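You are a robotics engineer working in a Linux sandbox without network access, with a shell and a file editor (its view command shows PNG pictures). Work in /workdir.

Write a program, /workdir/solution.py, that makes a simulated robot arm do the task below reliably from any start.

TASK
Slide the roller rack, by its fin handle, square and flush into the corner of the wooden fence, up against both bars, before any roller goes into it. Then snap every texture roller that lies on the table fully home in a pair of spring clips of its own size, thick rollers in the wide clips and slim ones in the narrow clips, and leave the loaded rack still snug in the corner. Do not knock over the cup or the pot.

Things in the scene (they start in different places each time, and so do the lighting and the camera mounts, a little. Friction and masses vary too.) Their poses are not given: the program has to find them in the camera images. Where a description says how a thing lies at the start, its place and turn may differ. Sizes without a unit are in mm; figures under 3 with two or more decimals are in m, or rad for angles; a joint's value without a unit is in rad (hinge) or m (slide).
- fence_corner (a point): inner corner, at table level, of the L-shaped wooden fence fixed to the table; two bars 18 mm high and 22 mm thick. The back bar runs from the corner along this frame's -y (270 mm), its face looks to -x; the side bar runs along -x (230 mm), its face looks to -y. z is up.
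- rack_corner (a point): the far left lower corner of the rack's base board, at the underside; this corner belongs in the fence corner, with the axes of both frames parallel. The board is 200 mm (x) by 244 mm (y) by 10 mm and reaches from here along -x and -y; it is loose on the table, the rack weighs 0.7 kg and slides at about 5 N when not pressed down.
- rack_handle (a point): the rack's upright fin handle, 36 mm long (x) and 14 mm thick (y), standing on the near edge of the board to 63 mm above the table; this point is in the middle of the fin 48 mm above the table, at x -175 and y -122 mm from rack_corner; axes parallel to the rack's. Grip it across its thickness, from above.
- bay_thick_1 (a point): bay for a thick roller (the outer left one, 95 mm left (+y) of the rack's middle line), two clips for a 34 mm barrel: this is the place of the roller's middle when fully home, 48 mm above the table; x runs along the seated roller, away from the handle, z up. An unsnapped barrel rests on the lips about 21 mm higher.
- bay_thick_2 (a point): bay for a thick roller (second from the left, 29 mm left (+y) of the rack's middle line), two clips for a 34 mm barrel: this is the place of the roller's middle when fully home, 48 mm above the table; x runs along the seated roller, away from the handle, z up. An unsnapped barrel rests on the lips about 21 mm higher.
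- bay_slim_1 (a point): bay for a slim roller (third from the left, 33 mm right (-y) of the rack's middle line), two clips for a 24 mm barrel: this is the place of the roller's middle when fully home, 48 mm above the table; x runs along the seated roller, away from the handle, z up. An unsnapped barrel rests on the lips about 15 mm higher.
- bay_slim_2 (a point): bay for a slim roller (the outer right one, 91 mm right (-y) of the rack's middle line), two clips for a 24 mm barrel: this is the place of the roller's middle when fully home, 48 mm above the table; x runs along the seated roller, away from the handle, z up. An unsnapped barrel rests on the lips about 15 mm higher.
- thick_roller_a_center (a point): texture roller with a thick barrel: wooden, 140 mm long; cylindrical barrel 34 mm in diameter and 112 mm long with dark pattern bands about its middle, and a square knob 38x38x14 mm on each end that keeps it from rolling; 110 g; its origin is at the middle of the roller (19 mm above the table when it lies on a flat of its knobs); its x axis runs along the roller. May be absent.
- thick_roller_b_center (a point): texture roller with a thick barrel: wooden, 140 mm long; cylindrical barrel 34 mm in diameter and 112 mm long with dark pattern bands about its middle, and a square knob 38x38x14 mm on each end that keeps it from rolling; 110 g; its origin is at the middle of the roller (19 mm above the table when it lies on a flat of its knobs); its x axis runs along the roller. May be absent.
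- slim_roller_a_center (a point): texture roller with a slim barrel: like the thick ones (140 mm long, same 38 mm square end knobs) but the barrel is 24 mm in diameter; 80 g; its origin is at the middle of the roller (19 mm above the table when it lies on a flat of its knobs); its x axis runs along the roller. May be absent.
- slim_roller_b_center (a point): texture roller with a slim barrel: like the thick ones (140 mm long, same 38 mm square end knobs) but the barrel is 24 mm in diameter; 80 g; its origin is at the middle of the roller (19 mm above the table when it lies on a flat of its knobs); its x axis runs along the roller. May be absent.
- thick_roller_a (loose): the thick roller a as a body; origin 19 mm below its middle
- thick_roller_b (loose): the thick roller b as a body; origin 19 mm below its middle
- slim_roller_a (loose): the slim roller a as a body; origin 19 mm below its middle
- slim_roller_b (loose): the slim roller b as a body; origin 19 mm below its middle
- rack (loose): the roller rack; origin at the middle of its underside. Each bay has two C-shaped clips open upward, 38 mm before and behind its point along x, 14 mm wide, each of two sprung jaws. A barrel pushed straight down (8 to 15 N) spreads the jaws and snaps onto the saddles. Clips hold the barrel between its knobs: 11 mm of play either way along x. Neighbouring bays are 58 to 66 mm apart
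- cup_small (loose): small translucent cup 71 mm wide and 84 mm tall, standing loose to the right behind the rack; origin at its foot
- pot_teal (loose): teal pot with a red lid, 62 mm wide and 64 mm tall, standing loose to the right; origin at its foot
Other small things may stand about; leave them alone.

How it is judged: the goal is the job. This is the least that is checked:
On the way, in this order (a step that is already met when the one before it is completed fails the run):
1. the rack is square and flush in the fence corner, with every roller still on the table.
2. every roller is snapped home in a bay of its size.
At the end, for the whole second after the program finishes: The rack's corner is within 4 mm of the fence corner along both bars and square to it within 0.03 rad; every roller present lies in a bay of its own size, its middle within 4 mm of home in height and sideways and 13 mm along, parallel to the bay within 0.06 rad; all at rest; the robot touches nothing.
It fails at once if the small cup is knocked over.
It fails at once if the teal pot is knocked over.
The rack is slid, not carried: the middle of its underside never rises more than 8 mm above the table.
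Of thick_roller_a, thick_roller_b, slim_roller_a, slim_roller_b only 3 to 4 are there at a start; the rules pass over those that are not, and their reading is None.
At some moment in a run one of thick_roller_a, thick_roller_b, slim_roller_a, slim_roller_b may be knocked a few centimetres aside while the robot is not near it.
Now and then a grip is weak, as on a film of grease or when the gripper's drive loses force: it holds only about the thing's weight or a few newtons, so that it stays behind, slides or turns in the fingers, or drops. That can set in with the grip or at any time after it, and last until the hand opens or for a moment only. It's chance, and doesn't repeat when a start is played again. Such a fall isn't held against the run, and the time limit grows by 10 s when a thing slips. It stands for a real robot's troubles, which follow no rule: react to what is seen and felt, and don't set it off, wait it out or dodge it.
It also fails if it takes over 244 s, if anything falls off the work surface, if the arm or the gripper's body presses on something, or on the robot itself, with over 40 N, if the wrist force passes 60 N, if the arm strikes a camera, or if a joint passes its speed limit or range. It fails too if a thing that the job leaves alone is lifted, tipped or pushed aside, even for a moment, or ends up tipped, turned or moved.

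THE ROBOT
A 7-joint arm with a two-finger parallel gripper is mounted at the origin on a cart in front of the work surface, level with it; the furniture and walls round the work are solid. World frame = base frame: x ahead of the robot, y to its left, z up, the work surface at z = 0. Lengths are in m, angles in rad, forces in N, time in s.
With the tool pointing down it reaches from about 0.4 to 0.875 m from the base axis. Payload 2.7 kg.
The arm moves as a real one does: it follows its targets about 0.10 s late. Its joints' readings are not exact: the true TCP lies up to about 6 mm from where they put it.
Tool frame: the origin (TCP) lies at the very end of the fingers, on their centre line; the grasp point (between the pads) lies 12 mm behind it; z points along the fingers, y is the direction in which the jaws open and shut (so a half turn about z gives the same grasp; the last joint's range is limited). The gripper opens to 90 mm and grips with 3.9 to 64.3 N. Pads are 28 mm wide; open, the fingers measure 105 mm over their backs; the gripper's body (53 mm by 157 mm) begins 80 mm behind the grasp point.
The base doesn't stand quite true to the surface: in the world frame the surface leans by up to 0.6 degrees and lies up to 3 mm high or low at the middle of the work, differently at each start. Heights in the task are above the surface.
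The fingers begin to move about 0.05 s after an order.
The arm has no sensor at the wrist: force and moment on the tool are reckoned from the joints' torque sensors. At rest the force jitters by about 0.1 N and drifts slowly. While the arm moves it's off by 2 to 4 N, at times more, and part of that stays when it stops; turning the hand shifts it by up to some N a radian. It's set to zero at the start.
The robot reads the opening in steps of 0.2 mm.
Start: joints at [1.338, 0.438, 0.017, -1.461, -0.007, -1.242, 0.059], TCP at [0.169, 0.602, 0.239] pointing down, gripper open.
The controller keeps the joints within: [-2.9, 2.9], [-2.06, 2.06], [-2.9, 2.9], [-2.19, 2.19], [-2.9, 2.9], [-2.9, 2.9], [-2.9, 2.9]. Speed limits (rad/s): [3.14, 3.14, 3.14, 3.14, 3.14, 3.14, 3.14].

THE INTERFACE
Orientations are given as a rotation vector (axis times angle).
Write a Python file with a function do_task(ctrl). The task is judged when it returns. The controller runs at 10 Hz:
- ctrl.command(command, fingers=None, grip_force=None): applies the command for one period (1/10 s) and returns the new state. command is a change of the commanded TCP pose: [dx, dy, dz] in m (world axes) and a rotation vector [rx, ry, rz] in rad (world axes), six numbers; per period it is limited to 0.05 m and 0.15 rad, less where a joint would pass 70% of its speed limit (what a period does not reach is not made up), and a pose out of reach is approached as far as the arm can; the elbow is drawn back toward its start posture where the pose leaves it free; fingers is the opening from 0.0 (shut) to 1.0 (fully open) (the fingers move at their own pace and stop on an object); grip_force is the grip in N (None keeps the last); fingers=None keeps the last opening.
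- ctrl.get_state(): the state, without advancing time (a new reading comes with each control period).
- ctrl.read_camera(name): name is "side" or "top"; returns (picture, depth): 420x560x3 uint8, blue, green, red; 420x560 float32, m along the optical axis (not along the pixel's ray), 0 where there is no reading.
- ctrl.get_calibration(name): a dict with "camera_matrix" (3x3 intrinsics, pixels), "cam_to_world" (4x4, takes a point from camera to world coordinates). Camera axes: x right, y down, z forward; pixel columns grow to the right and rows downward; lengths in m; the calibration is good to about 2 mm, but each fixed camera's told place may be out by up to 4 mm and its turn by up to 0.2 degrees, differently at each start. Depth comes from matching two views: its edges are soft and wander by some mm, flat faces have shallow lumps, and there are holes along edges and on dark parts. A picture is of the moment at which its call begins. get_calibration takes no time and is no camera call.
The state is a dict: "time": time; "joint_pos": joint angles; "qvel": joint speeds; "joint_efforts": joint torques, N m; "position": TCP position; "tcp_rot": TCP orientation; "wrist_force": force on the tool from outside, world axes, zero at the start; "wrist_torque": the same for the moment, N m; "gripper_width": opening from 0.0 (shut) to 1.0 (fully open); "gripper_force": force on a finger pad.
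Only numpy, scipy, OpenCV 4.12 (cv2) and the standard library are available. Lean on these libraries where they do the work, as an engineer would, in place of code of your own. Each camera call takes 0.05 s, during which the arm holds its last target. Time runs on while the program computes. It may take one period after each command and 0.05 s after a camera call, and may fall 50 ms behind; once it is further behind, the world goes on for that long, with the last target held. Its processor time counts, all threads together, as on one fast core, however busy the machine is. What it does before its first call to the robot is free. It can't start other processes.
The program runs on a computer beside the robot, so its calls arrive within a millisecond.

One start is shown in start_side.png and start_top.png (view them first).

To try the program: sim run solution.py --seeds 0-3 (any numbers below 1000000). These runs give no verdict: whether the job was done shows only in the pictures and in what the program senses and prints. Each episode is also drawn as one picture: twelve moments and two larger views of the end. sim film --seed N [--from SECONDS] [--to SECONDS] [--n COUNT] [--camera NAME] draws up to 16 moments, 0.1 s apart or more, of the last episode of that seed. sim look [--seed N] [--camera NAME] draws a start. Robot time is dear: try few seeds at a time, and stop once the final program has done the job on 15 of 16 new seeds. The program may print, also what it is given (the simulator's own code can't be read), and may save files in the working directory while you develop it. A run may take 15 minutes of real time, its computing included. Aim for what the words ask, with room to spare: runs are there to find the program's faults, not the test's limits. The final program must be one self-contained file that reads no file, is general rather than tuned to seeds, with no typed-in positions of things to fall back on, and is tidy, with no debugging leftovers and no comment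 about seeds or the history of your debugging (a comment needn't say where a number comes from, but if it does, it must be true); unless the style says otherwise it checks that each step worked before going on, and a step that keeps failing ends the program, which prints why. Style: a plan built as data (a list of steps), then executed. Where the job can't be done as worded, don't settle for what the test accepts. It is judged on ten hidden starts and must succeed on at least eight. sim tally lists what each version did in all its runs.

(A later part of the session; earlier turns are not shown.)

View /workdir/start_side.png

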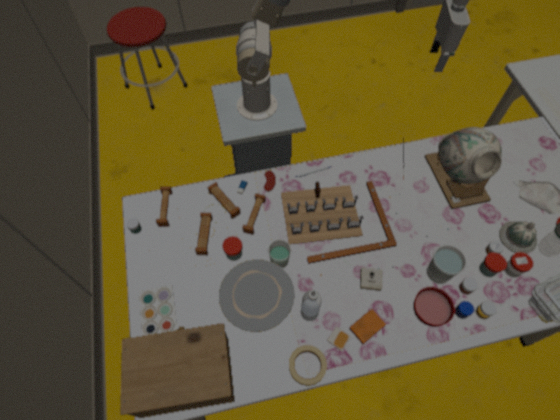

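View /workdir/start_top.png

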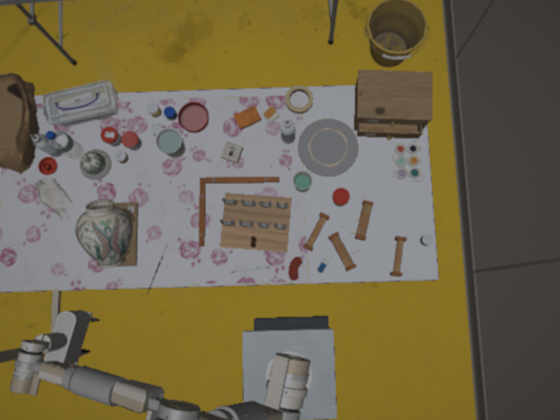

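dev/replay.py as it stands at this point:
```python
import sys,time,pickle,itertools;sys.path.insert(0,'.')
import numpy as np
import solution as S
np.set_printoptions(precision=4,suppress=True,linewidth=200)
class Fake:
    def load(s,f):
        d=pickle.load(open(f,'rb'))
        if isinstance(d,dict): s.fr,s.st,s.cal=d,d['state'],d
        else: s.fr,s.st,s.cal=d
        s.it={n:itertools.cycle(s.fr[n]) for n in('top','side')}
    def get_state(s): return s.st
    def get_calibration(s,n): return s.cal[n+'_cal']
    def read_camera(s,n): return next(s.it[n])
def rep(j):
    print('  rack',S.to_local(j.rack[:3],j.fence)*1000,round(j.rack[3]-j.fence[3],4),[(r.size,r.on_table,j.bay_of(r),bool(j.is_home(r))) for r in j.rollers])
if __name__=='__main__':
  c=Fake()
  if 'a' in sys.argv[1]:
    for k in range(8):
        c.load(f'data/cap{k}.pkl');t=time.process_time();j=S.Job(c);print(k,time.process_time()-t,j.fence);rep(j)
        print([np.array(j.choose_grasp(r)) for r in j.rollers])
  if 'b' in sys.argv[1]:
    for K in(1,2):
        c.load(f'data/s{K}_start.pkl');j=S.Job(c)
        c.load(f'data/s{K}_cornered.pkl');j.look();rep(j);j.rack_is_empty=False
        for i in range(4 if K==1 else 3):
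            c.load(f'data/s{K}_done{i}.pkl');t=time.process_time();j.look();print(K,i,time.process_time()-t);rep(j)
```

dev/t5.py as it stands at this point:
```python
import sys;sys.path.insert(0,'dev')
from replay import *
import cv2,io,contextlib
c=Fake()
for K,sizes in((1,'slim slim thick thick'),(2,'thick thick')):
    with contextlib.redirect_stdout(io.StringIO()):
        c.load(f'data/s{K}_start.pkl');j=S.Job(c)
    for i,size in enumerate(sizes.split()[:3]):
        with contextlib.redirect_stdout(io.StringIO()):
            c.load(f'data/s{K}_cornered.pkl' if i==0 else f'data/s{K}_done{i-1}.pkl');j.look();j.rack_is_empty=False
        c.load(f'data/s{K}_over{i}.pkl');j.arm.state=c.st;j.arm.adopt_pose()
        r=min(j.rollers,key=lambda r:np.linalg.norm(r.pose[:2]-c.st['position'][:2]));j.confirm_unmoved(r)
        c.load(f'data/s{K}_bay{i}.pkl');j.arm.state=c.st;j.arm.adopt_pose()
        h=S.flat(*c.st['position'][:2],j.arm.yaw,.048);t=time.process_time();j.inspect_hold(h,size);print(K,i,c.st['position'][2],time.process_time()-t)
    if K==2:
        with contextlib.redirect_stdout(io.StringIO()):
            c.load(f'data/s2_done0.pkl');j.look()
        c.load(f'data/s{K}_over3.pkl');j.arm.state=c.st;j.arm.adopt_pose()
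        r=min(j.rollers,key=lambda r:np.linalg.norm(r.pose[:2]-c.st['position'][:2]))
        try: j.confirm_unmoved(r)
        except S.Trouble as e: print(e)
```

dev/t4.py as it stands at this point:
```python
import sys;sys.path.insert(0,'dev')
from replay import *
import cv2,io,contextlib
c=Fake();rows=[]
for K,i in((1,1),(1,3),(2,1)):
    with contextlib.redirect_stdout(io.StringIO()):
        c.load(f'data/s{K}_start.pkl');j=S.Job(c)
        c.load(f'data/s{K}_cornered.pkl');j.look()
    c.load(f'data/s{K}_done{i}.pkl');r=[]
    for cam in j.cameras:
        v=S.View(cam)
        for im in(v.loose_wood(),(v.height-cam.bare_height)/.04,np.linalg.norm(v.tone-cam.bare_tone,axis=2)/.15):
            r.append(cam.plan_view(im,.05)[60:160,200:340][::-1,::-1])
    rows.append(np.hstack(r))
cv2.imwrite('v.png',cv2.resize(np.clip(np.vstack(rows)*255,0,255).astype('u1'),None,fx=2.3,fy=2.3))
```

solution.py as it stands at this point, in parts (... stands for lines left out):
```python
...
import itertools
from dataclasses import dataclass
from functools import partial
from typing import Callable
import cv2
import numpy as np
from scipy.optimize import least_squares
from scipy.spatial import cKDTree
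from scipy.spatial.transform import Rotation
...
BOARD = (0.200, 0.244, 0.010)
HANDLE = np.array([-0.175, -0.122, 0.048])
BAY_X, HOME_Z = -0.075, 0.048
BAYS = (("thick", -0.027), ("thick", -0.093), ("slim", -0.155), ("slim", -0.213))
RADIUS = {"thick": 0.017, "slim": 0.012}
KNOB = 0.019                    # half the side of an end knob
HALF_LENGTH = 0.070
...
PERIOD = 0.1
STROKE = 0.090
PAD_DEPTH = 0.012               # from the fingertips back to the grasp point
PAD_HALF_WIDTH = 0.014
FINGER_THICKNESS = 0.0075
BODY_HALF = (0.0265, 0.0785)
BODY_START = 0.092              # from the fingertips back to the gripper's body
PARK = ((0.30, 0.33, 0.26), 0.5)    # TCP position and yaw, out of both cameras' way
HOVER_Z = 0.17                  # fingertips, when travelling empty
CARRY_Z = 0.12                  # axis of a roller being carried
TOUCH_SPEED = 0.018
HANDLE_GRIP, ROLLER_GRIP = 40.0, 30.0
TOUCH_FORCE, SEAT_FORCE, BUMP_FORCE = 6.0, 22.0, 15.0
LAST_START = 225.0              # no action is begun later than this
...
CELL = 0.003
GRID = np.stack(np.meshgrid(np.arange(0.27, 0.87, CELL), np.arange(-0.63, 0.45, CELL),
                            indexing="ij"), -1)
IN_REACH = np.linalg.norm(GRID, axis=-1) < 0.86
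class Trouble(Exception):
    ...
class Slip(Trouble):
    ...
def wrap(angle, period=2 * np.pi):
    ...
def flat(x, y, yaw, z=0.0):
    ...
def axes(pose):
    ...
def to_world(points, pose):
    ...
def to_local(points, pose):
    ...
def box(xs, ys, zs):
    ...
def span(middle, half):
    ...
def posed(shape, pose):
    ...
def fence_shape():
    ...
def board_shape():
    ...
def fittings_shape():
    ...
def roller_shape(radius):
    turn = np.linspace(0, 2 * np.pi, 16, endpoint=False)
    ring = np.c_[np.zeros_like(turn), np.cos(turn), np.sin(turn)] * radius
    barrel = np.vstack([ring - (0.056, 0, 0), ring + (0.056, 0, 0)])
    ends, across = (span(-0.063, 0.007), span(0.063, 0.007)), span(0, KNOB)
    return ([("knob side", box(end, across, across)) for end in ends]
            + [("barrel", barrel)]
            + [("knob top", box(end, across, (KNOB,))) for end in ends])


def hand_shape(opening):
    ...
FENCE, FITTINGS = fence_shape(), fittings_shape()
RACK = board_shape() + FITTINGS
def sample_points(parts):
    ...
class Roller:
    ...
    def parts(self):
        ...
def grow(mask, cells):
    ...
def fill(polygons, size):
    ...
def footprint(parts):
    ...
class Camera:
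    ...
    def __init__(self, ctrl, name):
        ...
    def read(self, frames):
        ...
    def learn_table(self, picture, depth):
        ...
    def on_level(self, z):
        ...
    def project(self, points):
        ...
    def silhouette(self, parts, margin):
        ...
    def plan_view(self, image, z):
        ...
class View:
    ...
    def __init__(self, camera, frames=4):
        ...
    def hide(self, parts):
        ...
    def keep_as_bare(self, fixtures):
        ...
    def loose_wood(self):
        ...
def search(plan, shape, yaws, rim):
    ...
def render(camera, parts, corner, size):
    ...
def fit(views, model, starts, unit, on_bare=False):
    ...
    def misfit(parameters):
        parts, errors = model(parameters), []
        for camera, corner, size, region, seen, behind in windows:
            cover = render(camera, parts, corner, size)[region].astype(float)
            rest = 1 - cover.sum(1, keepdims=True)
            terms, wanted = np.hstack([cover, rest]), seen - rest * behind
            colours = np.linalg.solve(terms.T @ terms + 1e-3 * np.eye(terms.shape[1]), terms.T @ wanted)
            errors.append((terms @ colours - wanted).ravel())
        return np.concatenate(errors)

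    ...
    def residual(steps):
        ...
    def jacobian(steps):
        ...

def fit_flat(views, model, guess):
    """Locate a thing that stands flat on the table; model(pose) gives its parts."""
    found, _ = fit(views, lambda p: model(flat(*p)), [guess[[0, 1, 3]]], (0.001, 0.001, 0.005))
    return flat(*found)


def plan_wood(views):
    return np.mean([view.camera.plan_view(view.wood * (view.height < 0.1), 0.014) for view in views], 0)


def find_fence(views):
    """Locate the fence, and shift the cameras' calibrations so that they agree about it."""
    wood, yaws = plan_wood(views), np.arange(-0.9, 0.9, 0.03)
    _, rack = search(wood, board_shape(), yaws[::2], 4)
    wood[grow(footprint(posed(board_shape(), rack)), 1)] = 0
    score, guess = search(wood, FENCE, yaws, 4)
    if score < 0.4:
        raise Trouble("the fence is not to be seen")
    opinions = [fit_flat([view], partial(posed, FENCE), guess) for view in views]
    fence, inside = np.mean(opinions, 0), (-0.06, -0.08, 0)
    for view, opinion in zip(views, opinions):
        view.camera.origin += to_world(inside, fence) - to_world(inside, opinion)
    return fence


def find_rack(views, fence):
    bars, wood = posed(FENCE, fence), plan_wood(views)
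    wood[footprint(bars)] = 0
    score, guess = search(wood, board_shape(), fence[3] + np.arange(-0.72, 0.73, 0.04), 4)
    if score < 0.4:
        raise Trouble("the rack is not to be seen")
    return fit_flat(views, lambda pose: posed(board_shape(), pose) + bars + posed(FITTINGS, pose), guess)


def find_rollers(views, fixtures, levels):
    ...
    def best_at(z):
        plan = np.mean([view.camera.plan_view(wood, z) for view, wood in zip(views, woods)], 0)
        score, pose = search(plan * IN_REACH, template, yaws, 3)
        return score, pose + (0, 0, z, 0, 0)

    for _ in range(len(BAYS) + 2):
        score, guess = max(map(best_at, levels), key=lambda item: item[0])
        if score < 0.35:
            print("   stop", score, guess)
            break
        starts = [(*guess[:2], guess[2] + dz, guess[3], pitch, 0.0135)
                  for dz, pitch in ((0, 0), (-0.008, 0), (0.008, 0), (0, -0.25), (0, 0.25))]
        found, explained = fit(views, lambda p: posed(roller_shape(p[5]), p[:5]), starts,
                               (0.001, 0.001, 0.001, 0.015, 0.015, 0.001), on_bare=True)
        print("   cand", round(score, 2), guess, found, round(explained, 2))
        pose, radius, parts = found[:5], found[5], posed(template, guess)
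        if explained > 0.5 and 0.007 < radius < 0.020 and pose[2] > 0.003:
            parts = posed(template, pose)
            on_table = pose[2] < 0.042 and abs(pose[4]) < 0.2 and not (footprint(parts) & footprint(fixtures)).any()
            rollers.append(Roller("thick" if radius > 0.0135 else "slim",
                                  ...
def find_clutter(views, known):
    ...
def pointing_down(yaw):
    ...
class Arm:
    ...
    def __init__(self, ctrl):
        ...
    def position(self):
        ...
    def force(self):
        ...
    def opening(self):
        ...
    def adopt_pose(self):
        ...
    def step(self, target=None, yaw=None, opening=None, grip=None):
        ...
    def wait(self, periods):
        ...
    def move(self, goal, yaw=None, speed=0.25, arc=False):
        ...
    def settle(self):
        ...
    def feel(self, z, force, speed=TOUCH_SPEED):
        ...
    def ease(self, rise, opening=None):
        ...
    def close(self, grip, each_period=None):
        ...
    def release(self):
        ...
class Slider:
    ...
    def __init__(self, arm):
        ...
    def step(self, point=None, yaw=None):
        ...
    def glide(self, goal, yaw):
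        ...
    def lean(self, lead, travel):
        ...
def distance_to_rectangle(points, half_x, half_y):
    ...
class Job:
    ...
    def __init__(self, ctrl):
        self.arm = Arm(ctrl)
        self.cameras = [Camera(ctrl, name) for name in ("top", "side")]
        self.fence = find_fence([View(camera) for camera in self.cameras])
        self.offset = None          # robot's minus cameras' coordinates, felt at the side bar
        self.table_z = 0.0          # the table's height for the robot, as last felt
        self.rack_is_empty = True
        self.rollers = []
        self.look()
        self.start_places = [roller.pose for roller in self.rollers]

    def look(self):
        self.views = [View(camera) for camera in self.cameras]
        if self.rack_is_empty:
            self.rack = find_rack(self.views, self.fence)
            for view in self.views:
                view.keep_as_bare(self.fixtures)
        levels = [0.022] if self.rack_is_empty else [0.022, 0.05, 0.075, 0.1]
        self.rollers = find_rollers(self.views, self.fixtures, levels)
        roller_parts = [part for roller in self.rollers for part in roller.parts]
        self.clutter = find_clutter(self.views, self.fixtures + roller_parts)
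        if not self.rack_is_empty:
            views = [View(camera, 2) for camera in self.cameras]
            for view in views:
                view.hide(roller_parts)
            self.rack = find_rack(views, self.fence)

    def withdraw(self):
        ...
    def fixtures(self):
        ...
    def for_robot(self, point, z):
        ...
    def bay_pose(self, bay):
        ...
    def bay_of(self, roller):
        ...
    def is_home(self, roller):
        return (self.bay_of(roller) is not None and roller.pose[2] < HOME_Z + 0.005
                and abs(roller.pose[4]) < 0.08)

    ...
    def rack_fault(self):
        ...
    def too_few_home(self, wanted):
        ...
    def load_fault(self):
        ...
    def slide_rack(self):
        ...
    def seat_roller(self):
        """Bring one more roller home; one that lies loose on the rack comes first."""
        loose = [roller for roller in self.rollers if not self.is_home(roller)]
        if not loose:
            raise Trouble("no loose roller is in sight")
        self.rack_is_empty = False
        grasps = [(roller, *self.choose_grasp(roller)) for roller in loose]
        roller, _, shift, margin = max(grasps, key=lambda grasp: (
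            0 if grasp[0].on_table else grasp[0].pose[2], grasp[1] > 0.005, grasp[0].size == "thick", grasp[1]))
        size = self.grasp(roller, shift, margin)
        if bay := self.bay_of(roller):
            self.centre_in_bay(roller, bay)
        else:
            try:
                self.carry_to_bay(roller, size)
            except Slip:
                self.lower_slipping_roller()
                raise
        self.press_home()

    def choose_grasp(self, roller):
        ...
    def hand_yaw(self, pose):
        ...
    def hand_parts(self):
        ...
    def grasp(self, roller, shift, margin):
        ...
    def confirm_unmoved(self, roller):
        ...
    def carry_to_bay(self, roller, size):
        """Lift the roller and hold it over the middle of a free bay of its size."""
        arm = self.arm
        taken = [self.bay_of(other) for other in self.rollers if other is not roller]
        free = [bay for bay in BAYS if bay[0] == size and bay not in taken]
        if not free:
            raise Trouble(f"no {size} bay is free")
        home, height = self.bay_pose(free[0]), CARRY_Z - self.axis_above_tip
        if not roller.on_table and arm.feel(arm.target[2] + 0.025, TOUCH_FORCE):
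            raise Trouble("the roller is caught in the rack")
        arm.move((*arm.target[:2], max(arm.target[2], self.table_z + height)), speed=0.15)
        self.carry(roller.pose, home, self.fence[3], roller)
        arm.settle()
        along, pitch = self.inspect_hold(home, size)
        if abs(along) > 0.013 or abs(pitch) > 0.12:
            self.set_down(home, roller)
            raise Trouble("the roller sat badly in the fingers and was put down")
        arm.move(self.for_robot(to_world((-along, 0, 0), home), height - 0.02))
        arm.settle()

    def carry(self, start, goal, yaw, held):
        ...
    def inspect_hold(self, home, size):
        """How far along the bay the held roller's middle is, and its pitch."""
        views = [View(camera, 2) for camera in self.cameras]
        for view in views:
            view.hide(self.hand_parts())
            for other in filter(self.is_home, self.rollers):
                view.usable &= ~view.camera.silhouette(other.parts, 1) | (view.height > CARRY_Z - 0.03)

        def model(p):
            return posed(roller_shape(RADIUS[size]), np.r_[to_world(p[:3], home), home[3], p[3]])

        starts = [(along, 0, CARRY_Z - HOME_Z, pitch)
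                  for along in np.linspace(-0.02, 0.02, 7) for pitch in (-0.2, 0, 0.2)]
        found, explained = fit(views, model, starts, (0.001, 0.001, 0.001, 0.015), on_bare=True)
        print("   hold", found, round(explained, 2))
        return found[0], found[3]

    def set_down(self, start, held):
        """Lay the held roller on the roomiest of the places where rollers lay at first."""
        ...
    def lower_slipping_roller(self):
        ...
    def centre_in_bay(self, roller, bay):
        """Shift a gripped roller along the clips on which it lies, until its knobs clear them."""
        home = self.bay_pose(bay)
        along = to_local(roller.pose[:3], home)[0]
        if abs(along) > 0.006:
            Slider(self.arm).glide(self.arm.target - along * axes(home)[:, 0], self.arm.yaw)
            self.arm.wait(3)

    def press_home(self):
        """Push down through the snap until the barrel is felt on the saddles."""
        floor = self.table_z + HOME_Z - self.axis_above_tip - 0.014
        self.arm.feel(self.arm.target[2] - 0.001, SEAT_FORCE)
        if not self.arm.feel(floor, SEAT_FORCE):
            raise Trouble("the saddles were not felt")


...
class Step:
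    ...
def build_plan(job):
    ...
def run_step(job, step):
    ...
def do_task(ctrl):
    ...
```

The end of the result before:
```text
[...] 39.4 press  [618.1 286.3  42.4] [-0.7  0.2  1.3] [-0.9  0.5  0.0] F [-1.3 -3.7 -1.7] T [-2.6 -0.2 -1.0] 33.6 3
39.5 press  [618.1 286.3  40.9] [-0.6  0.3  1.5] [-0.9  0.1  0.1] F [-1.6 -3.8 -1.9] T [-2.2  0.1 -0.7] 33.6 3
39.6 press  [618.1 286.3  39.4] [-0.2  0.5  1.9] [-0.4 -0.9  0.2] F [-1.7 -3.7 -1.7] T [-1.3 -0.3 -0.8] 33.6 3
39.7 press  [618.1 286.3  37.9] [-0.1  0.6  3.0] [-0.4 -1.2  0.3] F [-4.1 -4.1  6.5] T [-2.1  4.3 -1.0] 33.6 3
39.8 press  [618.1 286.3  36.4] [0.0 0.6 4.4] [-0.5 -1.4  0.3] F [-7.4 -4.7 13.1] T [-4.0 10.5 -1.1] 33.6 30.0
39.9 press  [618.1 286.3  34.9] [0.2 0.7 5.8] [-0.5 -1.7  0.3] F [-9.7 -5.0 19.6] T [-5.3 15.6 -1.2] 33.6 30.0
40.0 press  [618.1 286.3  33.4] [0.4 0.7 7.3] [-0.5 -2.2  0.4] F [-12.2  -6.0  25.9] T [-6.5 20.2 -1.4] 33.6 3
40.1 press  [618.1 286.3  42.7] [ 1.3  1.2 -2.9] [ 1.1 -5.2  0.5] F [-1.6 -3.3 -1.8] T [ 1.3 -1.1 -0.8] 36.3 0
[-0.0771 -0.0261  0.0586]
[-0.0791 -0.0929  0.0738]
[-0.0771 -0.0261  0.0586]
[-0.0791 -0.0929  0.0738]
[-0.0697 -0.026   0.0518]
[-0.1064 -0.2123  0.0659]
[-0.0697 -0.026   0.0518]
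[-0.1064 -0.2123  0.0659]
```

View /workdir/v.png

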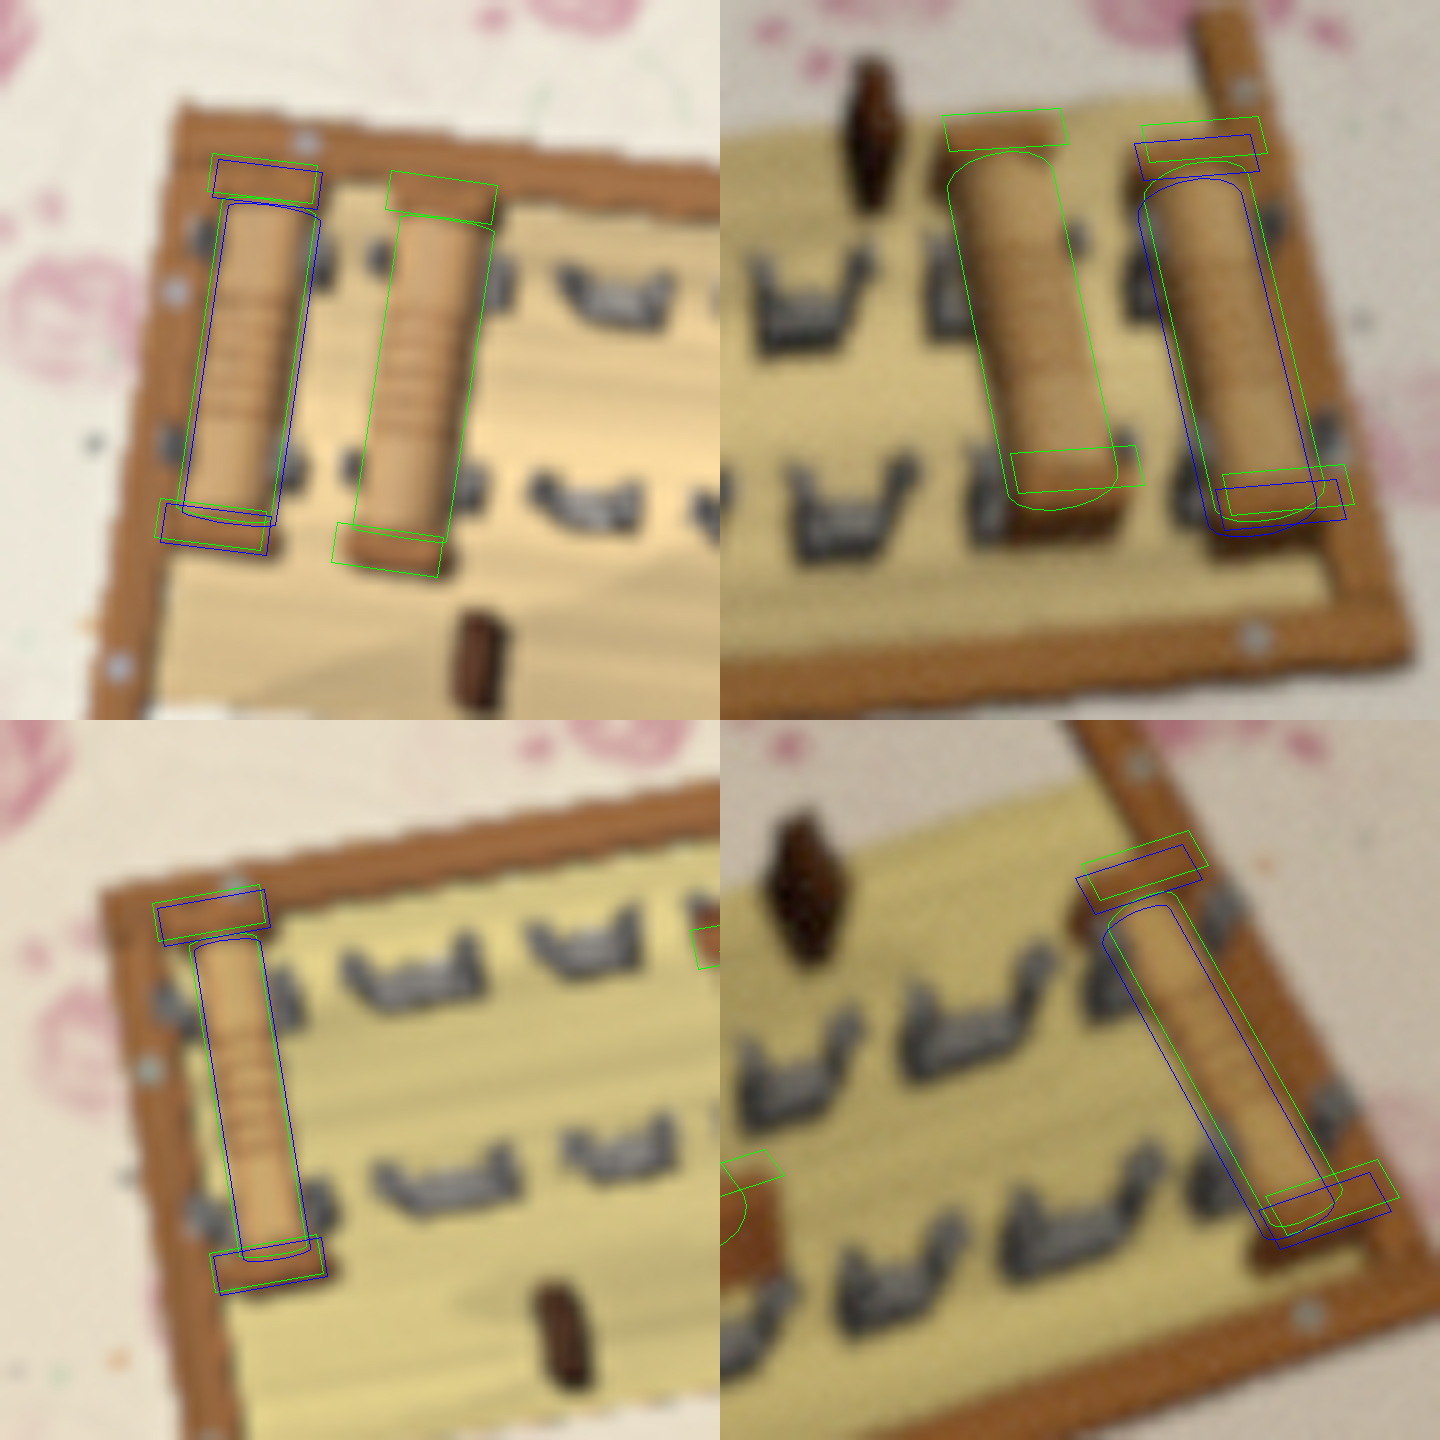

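```bash
cd /workdir; cat > dev/t7.py <<'E'
import sys;sys.path.insert(0,'dev')
from replay import *
import cv2,io,contextlib
from solution import box,span,KNOB
def mk(cuts,endface):
    def shape(radius):
        def barrel(lim):
            t=np.linspace(-lim,lim,12 if lim>3 else 5);ring=np.c_[0*t,np.sin(t),np.cos(t)]*radius
            return np.vstack([ring-(.056,0,0),ring+(.056,0,0)])
        ends, across = (span(-0.063, 0.007), span(0.063, 0.007)), span(0, KNOB)
        P=[("knob side", box(end, across, across)) for end in ends]
        P+=[(f"b{l}",barrel(l)) for l in (np.pi,)+cuts]
        return P+[("knob top", box(end, across, (KNOB,))) for end in ends]
    return shape
c=Fake();cases=[]
for K,i in((2,0),(2,1),(1,1),(1,2)):
    with contextlib.redirect_stdout(io.StringIO()):
        c.load(f'data/s{K}_start.pkl');j=S.Job(c)
        c.load(f'data/s{K}_cornered.pkl');j.look();j.rack_is_empty=False
        c.load(f'data/s{K}_done{i}.pkl');j.look()
    for r in j.rollers:
        if not r.on_table or i==0 or (K,i)==(1,1): cases.append((j,r))
for cuts in((),(1.1,),(.8,),(1.2,.7)):
  for mask in(None,0,1):
    sh=mk(cuts,0);o=[]
    for j,r in cases:
        keep=[v.usable.copy() for v in j.views]
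        if mask is not None:
            for v in j.views: v.usable&=~v.camera.silhouette([p for p in j.fixtures if p[0]=='lip'],mask)
        f,e=S.fit(j.views,lambda p:S.posed(sh(p[5]),p[:5]),[(*r.pose,.0135)],(.001,.001,.001,.015,.015,.001),True)
        for v,k in zip(j.views,keep): v.usable=k
        o.append(f"{r.size[0]} {f[2]*1000:.0f} {f[4]:+.2f} r{f[5]*1000:.1f}" if not r.on_table else f"[{r.size[0]}{f[5]*1000:.1f}]")
    print(cuts,mask,' | '.join(o))
E
python3 dev/t7.py
```

```text
() None [t15.8] | t 57 +0.01 r14.8 | [s11.2] | [s10.9] | t 59 -0.00 r14.8 | t 73 +0.06 r16.0 | [t15.7] | s 52 -0.01 r10.9 | [t15.6] | s 66 -0.46 r11.0 | s 52 -0.00 r10.9 | s 68 -0.43 r10.8 | t 81 -0.07 r15.4
() 0 [t15.8] | t 57 +0.03 r16.3 | [s11.2] | [s10.9] | t 57 +0.03 r16.4 | t 73 +0.08 r16.7 | [t15.7] | s 51 -0.02 r11.5 | [t15.6] | s 66 -0.46 r11.6 | s 51 -0.01 r11.5 | s 68 -0.43 r11.5 | t 78 -0.06 r15.8
() 1 [t15.8] | t 57 +0.04 r17.1 | [s11.2] | [s10.9] | t 57 +0.04 r17.0 | t 73 +0.16 r17.3 | [t15.7] | s 50 -0.02 r11.6 | [t15.6] | s 67 -0.46 r11.7 | s 50 -0.02 r11.6 | s 67 -0.43 r11.6 | t 78 -0.08 r16.0
(1.1,) None [t15.6] | t 55 -0.00 r16.2 | [s10.5] | [s10.6] | t 55 -0.00 r16.3 | t 72 -0.00 r16.5 | [t15.7] | s 50 -0.01 r11.7 | [t15.7] | s 65 -0.45 r11.2 | s 50 -0.01 r11.7 | s 67 -0.42 r11.0 | t 78 -0.07 r16.4
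(1.1,) 0 [t15.6] | t 54 -0.00 r16.7 | [s10.5] | [s10.6] | t 54 -0.00 r16.7 | t 72 +0.01 r15.7 | [t15.7] | s 50 -0.02 r11.8 | [t15.7] | s 64 -0.44 r11.5 | s 50 -0.02 r11.8 | s 65 -0.41 r11.1 | t 78 -0.07 r16.0
(1.1,) 1 [t15.6] | t 54 +0.00 r16.7 | [s10.5] | [s10.6] | t 54 +0.00 r16.7 | t 72 +0.00 r15.2 | [t15.7] | s 49 -0.03 r11.7 | [t15.7] | s 63 -0.43 r11.3 | s 49 -0.03 r11.7 | s 64 -0.40 r11.2 | t 77 -0.07 r16.0
(0.8,) None [t16.0] | t 54 +0.01 r17.7 | [s11.2] | [s10.9] | t 54 +0.01 r17.7 | t 73 +0.02 r17.6 | [t16.0] | s 50 -0.02 r12.0 | [t15.9] | s 65 -0.45 r11.5 | s 50 -0.02 r12.0 | s 67 -0.42 r11.4 | t 78 -0.07 r17.1
(0.8,) 0 [t16.0] | t 54 +0.02 r18.1 | [s11.2] | [s10.9] | t 54 +0.02 r18.1 | t 73 +0.02 r16.4 | [t16.0] | s 50 -0.03 r12.1 | [t15.9] | s 64 -0.44 r11.8 | s 50 -0.03 r12.1 | s 65 -0.41 r11.4 | t 77 -0.07 r17.0
(0.8,) 1 [t16.0] | t 54 +0.02 r18.0 | [s11.2] | [s10.9] | t 54 +0.02 r18.0 | t 73 +0.04 r16.0 | [t16.0] | s 49 -0.04 r12.1 | [t15.9] | s 62 -0.43 r11.9 | s 49 -0.03 r12.1 | s 63 -0.40 r11.6 | t 76 -0.07 r17.0
(1.2, 0.7) None [t16.3] | t 54 -0.00 r17.4 | [s12.1] | [s11.1] | t 54 -0.00 r17.4 | t 72 -0.00 r16.4 | [t17.7] | s 50 -0.01 r11.5 | [t17.6] | s 64 -0.45 r11.3 | s 50 -0.01 r11.5 | s 66 -0.42 r11.2 | t 78 -0.07 r16.7
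(1.2, 0.7) 0 [t16.3] | t 54 +0.00 r17.9 | [s12.1] | [s11.1] | t 54 +0.00 r17.9 | t 72 +0.01 r15.8 | [t17.7] | s 50 -0.02 r11.6 | [t17.6] | s 64 -0.44 r11.7 | s 50 -0.02 r11.6 | s 65 -0.40 r11.5 | t 77 -0.07 r16.6
(1.2, 0.7) 1 [t16.3] | t 54 +0.01 r18.0 | [s12.1] | [s11.1] | t 54 +0.01 r18.0 | t 72 +0.02 r15.7 | [t17.7] | s 49 -0.03 r11.6 | [t17.6] | s 63 -0.43 r11.7 | s 49 -0.03 r11.6 | s 63 -0.40 r11.6 | t 77 -0.07 r16.5
```

```bash
cd /workdir; python3 - <<'E'
s=open('solution.py').read()
a='''            cover = render(camera, parts, corner, size)[region].astype(float)
'''
b='''            if on_bare:
                parts.sort(key=lambda part: -np.linalg.norm(part[1].mean(0) - camera.origin))
            cover = render(camera, parts, corner, size)[region].astype(float)
'''
assert a in s
open('solution.py','w').write(s.replace(a,b))
E
python3 dev/t7.py
```

```text
() None [t15.9] | t 56 +0.01 r15.1 | [s11.2] | [s10.9] | t 56 +0.01 r15.1 | t 71 +0.03 r16.4 | [t15.7] | s 52 -0.00 r11.0 | [t15.6] | s 66 -0.45 r11.2 | s 52 -0.00 r11.0 | s 69 -0.42 r10.9 | t 80 -0.07 r15.5
() 0 [t15.9] | t 56 +0.02 r16.9 | [s11.2] | [s10.9] | t 55 +0.02 r17.0 | t 70 +0.04 r17.0 | [t15.7] | s 51 -0.01 r11.6 | [t15.6] | s 66 -0.46 r12.1 | s 51 -0.01 r11.6 | s 67 -0.42 r11.8 | t 78 -0.08 r15.8
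() 1 [t15.9] | t 55 +0.02 r17.7 | [s11.2] | [s10.9] | t 55 +0.02 r17.7 | t 70 +0.05 r17.2 | [t15.7] | s 50 -0.02 r11.8 | [t15.6] | s 66 -0.46 r12.3 | s 50 -0.02 r11.8 | s 66 -0.42 r12.0 | t 78 -0.08 r15.9
(1.1,) None [t15.6] | t 55 +0.01 r16.3 | [s10.4] | [s10.6] | t 55 +0.01 r16.3 | t 72 +0.02 r16.2 | [t15.7] | s 50 -0.02 r11.7 | [t15.7] | s 65 -0.45 r11.5 | s 50 -0.01 r11.7 | s 66 -0.42 r11.2 | t 78 -0.07 r16.4
(1.1,) 0 [t15.6] | t 55 +0.02 r16.7 | [s10.4] | [s10.6] | t 55 +0.02 r16.7 | t 73 +0.02 r15.7 | [t15.7] | s 50 -0.02 r11.8 | [t15.7] | s 64 -0.44 r11.7 | s 50 -0.02 r11.8 | s 65 -0.40 r11.3 | t 78 -0.05 r15.9
(1.1,) 1 [t15.6] | t 55 +0.02 r16.7 | [s10.4] | [s10.6] | t 55 +0.02 r16.8 | t 73 +0.04 r15.2 | [t15.7] | s 49 -0.03 r11.7 | [t15.7] | s 63 -0.43 r11.7 | s 49 -0.03 r11.8 | s 64 -0.40 r11.4 | t 77 -0.06 r16.0
(0.8,) None [t16.0] | t 54 +0.02 r17.7 | [s11.2] | [s10.9] | t 54 +0.02 r17.7 | t 72 +0.02 r17.6 | [t16.0] | s 50 -0.02 r12.0 | [t15.9] | s 64 -0.45 r11.7 | s 50 -0.02 r12.0 | s 66 -0.42 r11.6 | t 77 -0.06 r17.1
(0.8,) 0 [t16.0] | t 54 +0.02 r18.1 | [s11.2] | [s10.9] | t 54 +0.02 r18.1 | t 73 +0.02 r16.4 | [t16.0] | s 50 -0.03 r12.1 | [t15.9] | s 63 -0.44 r11.9 | s 50 -0.02 r12.2 | s 65 -0.40 r11.6 | t 77 -0.07 r17.0
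(0.8,) 1 [t16.0] | t 54 +0.02 r18.1 | [s11.2] | [s10.9] | t 54 +0.03 r18.1 | t 73 +0.04 r16.1 | [t16.0] | s 49 -0.03 r12.1 | [t15.9] | s 62 -0.43 r12.0 | s 49 -0.03 r12.2 | s 64 -0.40 r11.8 | t 76 -0.07 r17.0
(1.2, 0.7) None [t16.5] | t 54 +0.01 r17.4 | [s12.2] | [s11.0] | t 54 +0.01 r17.3 | t 72 +0.02 r16.6 | [t18.3] | s 50 -0.02 r11.5 | [t17.6] | s 64 -0.45 r11.6 | s 50 -0.02 r11.5 | s 66 -0.42 r11.4 | t 78 -0.07 r16.8
(1.2, 0.7) 0 [t16.5] | t 54 +0.02 r17.8 | [s12.2] | [s11.0] | t 54 +0.02 r17.8 | t 73 +0.02 r15.9 | [t18.3] | s 50 -0.02 r11.6 | [t17.6] | s 63 -0.44 r11.9 | s 50 -0.02 r11.6 | s 65 -0.40 r11.8 | t 77 -0.07 r16.7
(1.2, 0.7) 1 [t16.5] | t 54 +0.03 r17.8 | [s12.2] | [s11.0] | t 54 +0.03 r17.8 | t 73 +0.04 r15.6 | [t18.3] | s 49 -0.03 r11.6 | [t17.6] | s 63 -0.43 r11.8 | s 49 -0.03 r11.6 | s 64 -0.40 r12.1 | t 76 -0.07 r16.5
```

```bash
cd /workdir; cat > dev/t8.py <<'E'
import sys;sys.path.insert(0,'dev')
from replay import *
import cv2,io,contextlib
c=Fake()
for f in [f'cap{k}' for k in range(8)]:
    with contextlib.redirect_stdout(io.StringIO()):
        c.load(f'data/{f}.pkl');j=S.Job(c)
    u=(.001,.001,.001,.005)
    P=lambda p:np.r_[p,0]
    r,_=S.fit(j.views,lambda p:S.posed(S.RACK,P(p)),[j.rack[:4]],u)
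    fe,_=S.fit(j.views,lambda p:S.posed(S.FENCE,P(p)),[j.fence[:4]],u)
    per=[S.fit_flat([v],lambda p:S.posed(S.RACK,p),j.rack) for v in j.views]
    m=(-.075,-.12,0)
    print(f,'rack z',round(r[2]*1000,1),'fence z',round(fe[2]*1000,1),(S.to_world(m,per[1])-S.to_world(m,per[0]))*1000)
E
python3 dev/t8.py
```

```text
cap0 rack z 1.8 fence z -0.4 [-1.4474  0.1822  0.    ]
cap1 rack z 3.1 fence z -0.3 [-2.3766  1.2388  0.    ]
cap2 rack z 0.9 fence z -0.4 [-0.8933  0.9688  0.    ]
cap3 rack z 2.7 fence z -0.8 [-1.9467  0.177   0.    ]
cap4 rack z 0.1 fence z -0.9 [-0.208   0.3988  0.    ]
cap5 rack z 4.2 fence z 0.1 [-2.9827  1.1828  0.    ]
cap6 rack z 1.7 fence z -0.9 [-1.4248 -0.2387  0.    ]
cap7 rack z 1.4 fence z -0.4 [-1.2335 -0.0247  0.    ]
```

```bash
cd /workdir; python3 - <<'E'
s=open('solution.py').read()
def rep(a,b):
    global s
    assert s.count(a)==1,a
    s=s.replace(a,b)
rep('''            if on_bare:
                parts.sort(key=lambda part: -np.linalg.norm(part[1].mean(0) - camera.origin))
''','')
rep('''    turn = np.linspace(0, 2 * np.pi, 16, endpoint=False)
    ring = np.c_[np.zeros_like(turn), np.cos(turn), np.sin(turn)] * radius
    barrel = np.vstack([ring - (0.056, 0, 0), ring + (0.056, 0, 0)])
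''','''    def barrel(angles):
        return np.array([(x, radius * np.sin(a), radius * np.cos(a)) for x in (-0.056, 0.056) for a in angles])

''')
rep('''[("barrel", barrel)]''','''[("barrel", barrel(np.arange(16) * np.pi / 8)), ("barrel top", barrel(np.linspace(-0.8, 0.8, 5)))]''')
rep('''def plan_wood(views):''','''def fit_and_align(views, model, guess):
    """Locate a thing in each picture, and shift the cameras so that they agree about it."""
    opinions = [fit_flat([view], model, guess) for view in views]
    pose, middle = np.mean(opinions, 0), (BAY_X, HANDLE[1], 0)
    for view, opinion in zip(views, opinions):
        view.camera.origin += to_world(middle, pose) - to_world(middle, opinion)
    return pose


def plan_wood(views):''')
rep('''    """Locate the fence, and shift the cameras' calibrations so that they agree about it."""
''','')
rep('''    opinions = [fit_flat([view], partial(posed, FENCE), guess) for view in views]
    fence, inside = np.mean(opinions, 0), (-0.06, -0.08, 0)
    for view, opinion in zip(views, opinions):
        view.camera.origin += to_world(inside, fence) - to_world(inside, opinion)
    return fence
''','''    return fit_and_align(views, partial(posed, FENCE), guess)
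''')
rep("def find_rack(views, fence):","def find_rack(views, fence, locate):")
rep("return fit_flat(views, lambda pose: posed(board_shape()","return locate(views, lambda pose: posed(board_shape()")
rep("find_rack(self.views, self.fence)","find_rack(self.views, self.fence, fit_and_align)")
rep("find_rack(views, self.fence)","find_rack(views, self.fence, fit_flat)")
rep("radius > 0.0135 else","radius > 0.014 else")
rep("0.007 < radius < 0.020","0.007 < radius < 0.021")
rep('''        return (self.bay_of(roller) is not None and roller.pose[2] < HOME_Z + 0.005
                and abs(roller.pose[4]) < 0.08)''','''        """Felt to be on the saddles, and seen to be level and well below the lips."""
        return (self.bay_of(roller) in self.pressed and roller.pose[2] < HOME_Z + 0.8 * RADIUS[roller.size]
                and abs(roller.pose[4]) < 0.1)''')
rep('''        self.rollers = []
        self.look()''','''        self.pressed = set()        # bays in which a roller was felt to bottom
        self.look()''')
rep('''            try:
                self.carry_to_bay(roller, size)''','''            try:
                bay = self.carry_to_bay(roller, size)''')
rep("        self.press_home()","        self.press_home(bay)")
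rep('''height - 0.02))
        arm.settle()
''','''height - 0.02))
        arm.settle()
        return free[0]
''')
rep('''def press_home(self):''','''def press_home(self, bay):''')
rep('''        self.arm.feel(self.arm.target[2] - 0.001, SEAT_FORCE)
''','''        self.pressed.discard(bay)
''')
rep('''not felt")
''','''not felt")
        self.pressed.add(bay)
''')
rep('''np.r_[to_world(p[:3], home), home[3], p[3]])''','''np.r_[to_world((*p[:2], CARRY_Z - HOME_Z), home), home[3], p[2]])''')
rep('''        starts = [(along, 0, CARRY_Z - HOME_Z, pitch)
                  for along in np.linspace(-0.02, 0.02, 7) for pitch in (-0.2, 0, 0.2)]
        found, explained = fit(views, model, starts, (0.001, 0.001, 0.001, 0.015), on_bare=True)''','''        starts = list(itertools.product(np.linspace(-0.03, 0.03, 9), [0], (-0.3, 0, 0.3)))
        found, explained = fit(views, model, starts, (0.001, 0.001, 0.015), on_bare=True)''')
rep("return found[0], found[3]","return found[0], found[2]")
rep("abs(pitch) > 0.12","abs(pitch) > 0.25")
open('solution.py','w').write(s)
E
python3 dev/t5.py; python3 dev/replay.py b | grep -e rack -e 'cand.* 0.0[57]'
cat > dev/tap.py <<'E'


# ---- development tap: logs states and saves the frames of each look
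import pickle, os, time as _time
_do_task = do_task
np.set_printoptions(precision=4, suppress=True, linewidth=200)
class Tap:
    def __init__(s, c):
        s.c = c; s.log = []; s.sum = c.get_state()['position'].copy(); s.rot = Rotation.from_rotvec(c.get_state()['tcp_rot']); s.frames = []
    def get_state(s): return s.c.get_state()
    def get_calibration(s, n): return s.c.get_calibration(n)
    def read_camera(s, n):
        f = s.c.read_camera(n); s.frames.append((len(s.log), n, f)); return f
    def command(s, cmd, fingers=None, grip_force=None):
        import sys
        f = sys._getframe(1); names = []
        while f: names.append(f.f_code.co_name); f = f.f_back
        names = [n for n in names if n not in ('step', 'wait', 'do_task')][:2]
        if HOOK: fingers, grip_force = HOOK(s, names, fingers, grip_force)
        st = s.c.command(cmd, fingers=fingers, grip_force=grip_force); s.sum = s.sum + cmd[:3]; s.rot = Rotation.from_rotvec(cmd[3:]) * s.rot
        s.log.append(('/'.join(names[::-1]), s.sum, s.rot.as_rotvec(), st)); return st
HOOK = None
def do_task(ctrl):
    t = Tap(ctrl); key = '%d' % (abs(ctrl.get_calibration('top')['cam_to_world'][0, 3]) * 1e6)
    print('key', key)
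    try: _do_task(t)
    finally:
        print('end', round(t.log[-1][3]['time'], 1))
        d = f'/workdir/data/r{key}'; os.makedirs(d, exist_ok=True)
        pickle.dump((t.log, None), open(d + '/log.pkl', 'wb'))
        cal = {n + '_cal': ctrl.get_calibration(n) for n in ('top', 'side')}
        for i in sorted({f[0] for f in t.frames}):
            fr = {n: [(f[2][0], f[2][1].astype('f4')) for f in t.frames if f[0] == i and f[1] == n][:2] for n in ('top', 'side')}
            pickle.dump((fr, t.log[max(i - 1, 0)][3], cal), open(d + f'/f{i:04d}.pkl', 'wb'))
E
cat solution.py dev/tap.py > dev/run.py; sim run dev/run.py --seeds 1-2 | grep -v -e '^       stop'
```

```text
   changed 0
   hold [ 0.0028 -0.0004  0.116 ] 0.92
1 0 0.10765273312335154 0.1264198909999994
   changed 0
   hold [-0.0332  0.0029  0.3889] 0.92
1 1 0.10638313054453698 0.15374979999999994
   changed 0
   hold [-0.0152  0.0034  0.1322] 0.7
1 2 0.1062431532017191 0.17155228500000064
   changed 0
   hold [-0.0048  0.0014  0.0909] 0.82
2 0 0.10346296678206458 0.09727325200000081
   changed 0
   hold [-0.0056  0.003   0.0371] 0.61
2 1 0.10375448919748534 0.2942494360000012
   changed 506
the roller has moved
  rack [-0.2334  1.7114  0.    ] 0.0009 [('thick', True, None, False), ('thick', True, None, False), ('slim', True, None, False), ('thick', True, None, False)]
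   cand 0.7 [0.612  0.3    0.05   0.1571 0.    ] [ 0.6125  0.3013  0.0459  0.1556 -0.0173  0.0119] 0.93
  rack [0.1497 1.5709 0.    ] -0.0009 [('thick', True, None, False), ('thick', True, None, False), ('slim', np.False_, None, False), ('slim', True, None, False)]
   cand 0.69 [0.609  0.3    0.05   0.1571 0.    ] [ 0.6125  0.3013  0.0459  0.1559 -0.0181  0.012 ] 0.93
   cand 0.63 [0.606  0.114  0.05   0.1571 0.    ] [ 0.6061  0.1116  0.0597  0.1548 -0.4416  0.0115] 0.92
  rack [0.2934 1.2836 0.    ] -0.0032 [('thick', True, None, False), ('thick', True, None, False), ('slim', np.False_, None, False), ('slim', np.False_, None, False)]
   cand 0.7 [0.609  0.3    0.05   0.1571 0.    ] [ 0.6125  0.3013  0.0459  0.1564 -0.0156  0.012 ] 0.93
   cand 0.66 [0.609  0.111  0.075  0.1571 0.    ] [ 0.61    0.1119  0.0618  0.1278 -0.415   0.0113] 0.91
   cand 0.64 [0.615  0.174  0.075  0.1571 0.    ] [ 0.6161  0.1719  0.073   0.1452 -0.0641  0.0171] 0.91
  rack [0.3948 1.0448 0.    ] -0.0046 [('thick', True, None, False), ('slim', np.False_, None, False), ('slim', np.False_, ('slim', -0.213), False), ('thick', np.False_, None, False)]
   cand 0.69 [0.612  0.3    0.05   0.1571 0.    ] [ 0.6125  0.3013  0.0459  0.1564 -0.0171  0.012 ] 0.92
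   cand 0.58 [0.612  0.111  0.075  0.1571 0.    ] [ 0.6104  0.1122  0.0645  0.1242 -0.4328  0.0145] 0.8
   cand 0.53 [0.615  0.174  0.075  0.1571 0.    ] [ 0.6159  0.1718  0.0733  0.1492 -0.0641  0.0181] 0.71
  rack [0.2478 1.2243 0.    ] -0.0035 [('slim', np.False_, None, False), ('thick', np.False_, None, False), ('thick', np.False_, None, False)]
  rack [-0.0251  0.1091  0.    ] -0.0016 [('thick', True, None, False), ('thick', True, None, False), ('slim', True, None, False), ('slim', True, None, False)]
   cand 0.7 [0.618  0.288  0.05   2.9845 0.    ] [0.6153 0.2882 0.0523 2.9865 0.0082 0.0176] 0.95
  rack [0.051 0.135 0.   ] -0.0019 [('thick', True, None, False), ('thick', np.False_, ('thick', -0.027), False), ('slim', True, None, False), ('slim', True, None, False)]
   cand 0.67 [0.615  0.288  0.05   2.9845 0.    ] [0.6153 0.2883 0.0523 2.9871 0.0075 0.0176] 0.94
   cand 0.65 [0.603  0.222  0.075  2.9845 0.    ] [0.6051 0.2228 0.0705 2.9841 0.0259 0.0175] 0.88
  rack [0.1319 0.3167 0.    ] -0.0022 [('thick', np.False_, ('thick', -0.027), False), ('slim', True, None, False), ('thick', np.False_, ('thick', -0.093), False), ('slim', True, None, False)]
   cand 0.67 [0.615  0.282  0.075  2.9845 0.    ] [0.6153 0.2882 0.0523 2.987  0.0082 0.0176] 0.94
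   cand 0.66 [0.6    0.222  0.075  2.9845 0.    ] [0.605  0.2229 0.0704 2.9838 0.0249 0.0175] 0.88
  rack [0.1591 0.3249 0.    ] -0.0023 [('thick', np.False_, ('thick', -0.027), False), ('slim', True, None, False), ('thick', np.False_, ('thick', -0.093), False), ('slim', True, None, False)]
seed 1: ran (33.56 s, 3.06 s of it while the program computed)
  peaks (forces smoothed over 0.04 s; joint_speed as a share of its limit): {'wrist_N': 30.37, 'joint_speed': 0.16}
  printed:
    key 314069
       cand 0.76 [ 0.555 -0.126  0.022  2.042  0.   ] [ 0.5547 -0.1245  0.0219  2.1175 -0.0033  0.016 ] 0.96
       cand 0.7 [ 0.495  -0.318   0.022   1.5708  0.    ] [ 0.495  -0.3152  0.0245  1.6355  0.0234  0.0157] 0.86
       cand 0.65 [ 0.492  -0.447   0.022   2.1991  0.    ] [ 0.4932 -0.4447  0.0183  2.1645  0.0157  0.0143] 0.84
       cand 0.63 [ 0.645  -0.273   0.022   2.5133  0.    ] [ 0.6461 -0.2712  0.0158  2.6032 -0.0132  0.0143] 0.96
      0.0 s  slide the rack into the corner: the rack is 46.9 mm and 71.6 mm off the bars and -0.045 rad off square
       cand 0.76 [ 0.555 -0.126  0.022  2.042  0.   ] [ 0.5547 -0.1245  0.0216  2.1176 -0.0012  0.016 ] 0.96
       cand 0.7 [ 0.495  -0.318   0.022   1.5708  0.    ] [ 0.4949 -0.3151  0.0243  1.6356  0.0246  0.0157] 0.86
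       cand 0.65 [ 0.492  -0.447   0.022   2.1991  0.    ] [ 0.4932 -0.4449  0.0221  2.163   0.017   0.0116] 0.85
       cand 0.63 [ 0.645  -0.273   0.022   2.6704  0.    ] [ 0.6459 -0.2712  0.0155  2.6031 -0.0112  0.0141] 0.96
     21.7 s  seat roller 1 of 4: 0 of the 4 rollers in sight are home
       changed 0
     31.6 s    the grip gave way
    Stopped: the hand bumped into something
    end 32.3
seed 2: ran (143.78 s, 15.98 s of it while the program computed)
  peaks (forces smoothed over 0.04 s; joint_speed as a share of its limit): {'wrist_N': 36.29, 'joint_speed': 0.43}
  printed:
    key 280108
       cand 0.76 [ 0.441  -0.267   0.022   1.0996  0.    ] [ 0.4404 -0.2657  0.0147  1.0341 -0.0204  0.0159] 0.92
       cand 0.72 [ 0.54   -0.42    0.022   1.5708  0.    ] [ 0.5389 -0.4158  0.0131  1.5271 -0.0193  0.016 ] 0.89
       cand 0.66 [ 0.474  -0.12    0.022   1.0996  0.    ] [ 0.4745 -0.1188  0.0169  1.0716 -0.0178  0.0111] 0.89
       cand 0.62 [ 0.549  -0.27    0.022   1.7279  0.    ] [ 0.5471 -0.2737  0.0151  1.6736 -0.0128  0.0109] 0.78
      0.0 s  slide the rack into the corner: the rack is 20.7 mm and 78.2 mm off the bars and -0.223 rad off square
       cand 0.76 [ 0.441  -0.267   0.022   1.0996  0.    ] [ 0.4402 -0.2658  0.0138  1.0344 -0.0199  0.0159] 0.92
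       cand 0.72 [ 0.54   -0.42    0.022   1.5708  0.    ] [ 0.5387 -0.416   0.0122  1.5268 -0.0202  0.016 ] 0.89
       cand 0.66 [ 0.474  -0.12    0.022   1.0996  0.    ] [ 0.4743 -0.1188  0.016   1.0723 -0.0156  0.0111] 0.89
       cand 0.62 [ 0.549  -0.27    0.022   1.7279  0.    ] [ 0.5469 -0.2738  0.0143  1.6737 -0.0129  0.0109] 0.78
     20.6 s  seat roller 1 of 4: 0 of the 4 rollers in sight are home
       changed 0
       hold [-0.0027  0.0024  0.0383] 0.73
       cand 0.72 [ 0.54   -0.42    0.022   1.5708  0.    ] [ 0.5387 -0.416   0.0122  1.5268 -0.0208  0.016 ] 0.89
       cand 0.68 [0.621  0.288  0.05   2.9845 0.    ] [0.6191 0.2877 0.0524 2.9887 0.0164 0.0176] 0.95
       cand 0.66 [ 0.474  -0.12    0.022   1.0996  0.    ] [ 0.4743 -0.1188  0.016   1.0729 -0.0134  0.0112] 0.96
       cand 0.62 [ 0.549  -0.27    0.022   1.7279  0.    ] [ 0.5469 -0.2737  0.0143  1.6731 -0.0095  0.0109] 0.81
     42.0 s  seat roller 2 of 4: 1 of the 4 rollers in sight are home
       changed 56
     48.6 s    the roller has moved
       cand 0.77 [ 0.54   -0.417   0.022   1.5708  0.    ] [ 0.5386 -0.4173  0.0119  1.5287 -0.0061  0.016 ] 0.96
       cand 0.69 [0.621  0.288  0.05   2.9845 0.    ] [0.6191 0.2877 0.0524 2.9887 0.0159 0.0177] 0.95
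       cand 0.66 [ 0.474  -0.12    0.022   1.0996  0.    ] [ 0.4743 -0.1188  0.0159  1.0734 -0.0153  0.0111] 0.92
       cand 0.65 [ 0.516  -0.24    0.022   1.7279  0.    ] [ 0.513  -0.2401  0.0138  1.6751 -0.0131  0.0113] 0.89
     52.7 s  seat roller 2 of 4: 1 of the 4 rollers in sight are home
       changed 0
     65.3 s    the hand bumped into something
       cand 0.75 [ 0.519  -0.42    0.022   1.5708  0.    ] [ 0.5166 -0.4188  0.0117  1.5227 -0.0001  0.016 ] 0.97
       cand 0.7 [0.618  0.288  0.05   2.9845 0.    ] [0.6191 0.2877 0.0523 2.9886 0.0162 0.0176] 0.95
       cand 0.66 [ 0.474  -0.12    0.022   1.0996  0.    ] [ 0.4743 -0.1188  0.0159  1.0735 -0.0157  0.0111] 0.92
       cand 0.65 [ 0.516  -0.24    0.022   1.7279  0.    ] [ 0.513  -0.2401  0.0138  1.6749 -0.0132  0.0113] 0.89
     70.5 s  seat roller 2 of 4: 1 of the 4 rollers in sight are home
       changed 0
       hold [0.0066 0.0012 0.0591] 0.93
       cand 0.7 [0.609  0.222  0.05   2.9845 0.    ] [0.6104 0.2214 0.0532 2.99   0.0144 0.0168] 0.93
       cand 0.68 [0.618  0.288  0.05   2.9845 0.    ] [0.6191 0.2877 0.0523 2.9884 0.0162 0.0176] 0.95
       cand 0.66 [ 0.474  -0.12    0.022   1.0996  0.    ] [ 0.4743 -0.1188  0.0159  1.0734 -0.0163  0.0111] 0.92
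       cand 0.65 [ 0.516  -0.24    0.022   1.7279  0.    ] [ 0.513  -0.2401  0.0138  1.675  -0.0133  0.0113] 0.89
     95.5 s  seat roller 3 of 4: 2 of the 4 rollers in sight are home
       changed 0
       hold [-0.      0.0035 -0.0118] 0.91
       cand 0.7 [0.606  0.219  0.075  2.9845 0.    ] [0.6104 0.2214 0.0533 2.9893 0.0154 0.0167] 0.93
       cand 0.68 [0.618  0.288  0.05   2.9845 0.    ] [0.6191 0.2877 0.0525 2.9882 0.0173 0.0176] 0.95
       cand 0.67 [0.6    0.159  0.05   2.9845 0.    ] [0.5989 0.1606 0.0521 2.9978 0.0015 0.0117] 0.93
       cand 0.65 [ 0.516  -0.24    0.022   1.7279  0.    ] [ 0.513  -0.2402  0.0137  1.6753 -0.0086  0.0114] 0.97
    116.4 s  seat roller 4 of 4: 3 of the 4 rollers in sight are home
       changed 5
       hold [0.0024 0.0012 0.1123] 0.87
       cand 0.68 [0.597  0.162  0.05   2.9845 0.    ] [0.5989 0.1606 0.0521 2.9981 0.0015 0.0116] 0.93
       cand 0.68 [0.606  0.219  0.075  2.9845 0.    ] [0.6104 0.2214 0.0533 2.9898 0.0132 0.0167] 0.93
       cand 0.68 [0.594  0.102  0.05   2.9845 0.    ] [0.5952 0.1028 0.0515 2.9934 0.0162 0.0117] 0.92
       cand 0.67 [0.618  0.288  0.05   2.9845 0.    ] [0.6191 0.2877 0.0523 2.9884 0.0172 0.0176] 0.95
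    Done: the rack is in the corner and 4 rollers are home.
    end 139.6
seed 1 drawn, picture: /workdir/pics/film_15_1.png
seed 2 drawn, picture: /workdir/pics/film_15_2.png
2 run
```

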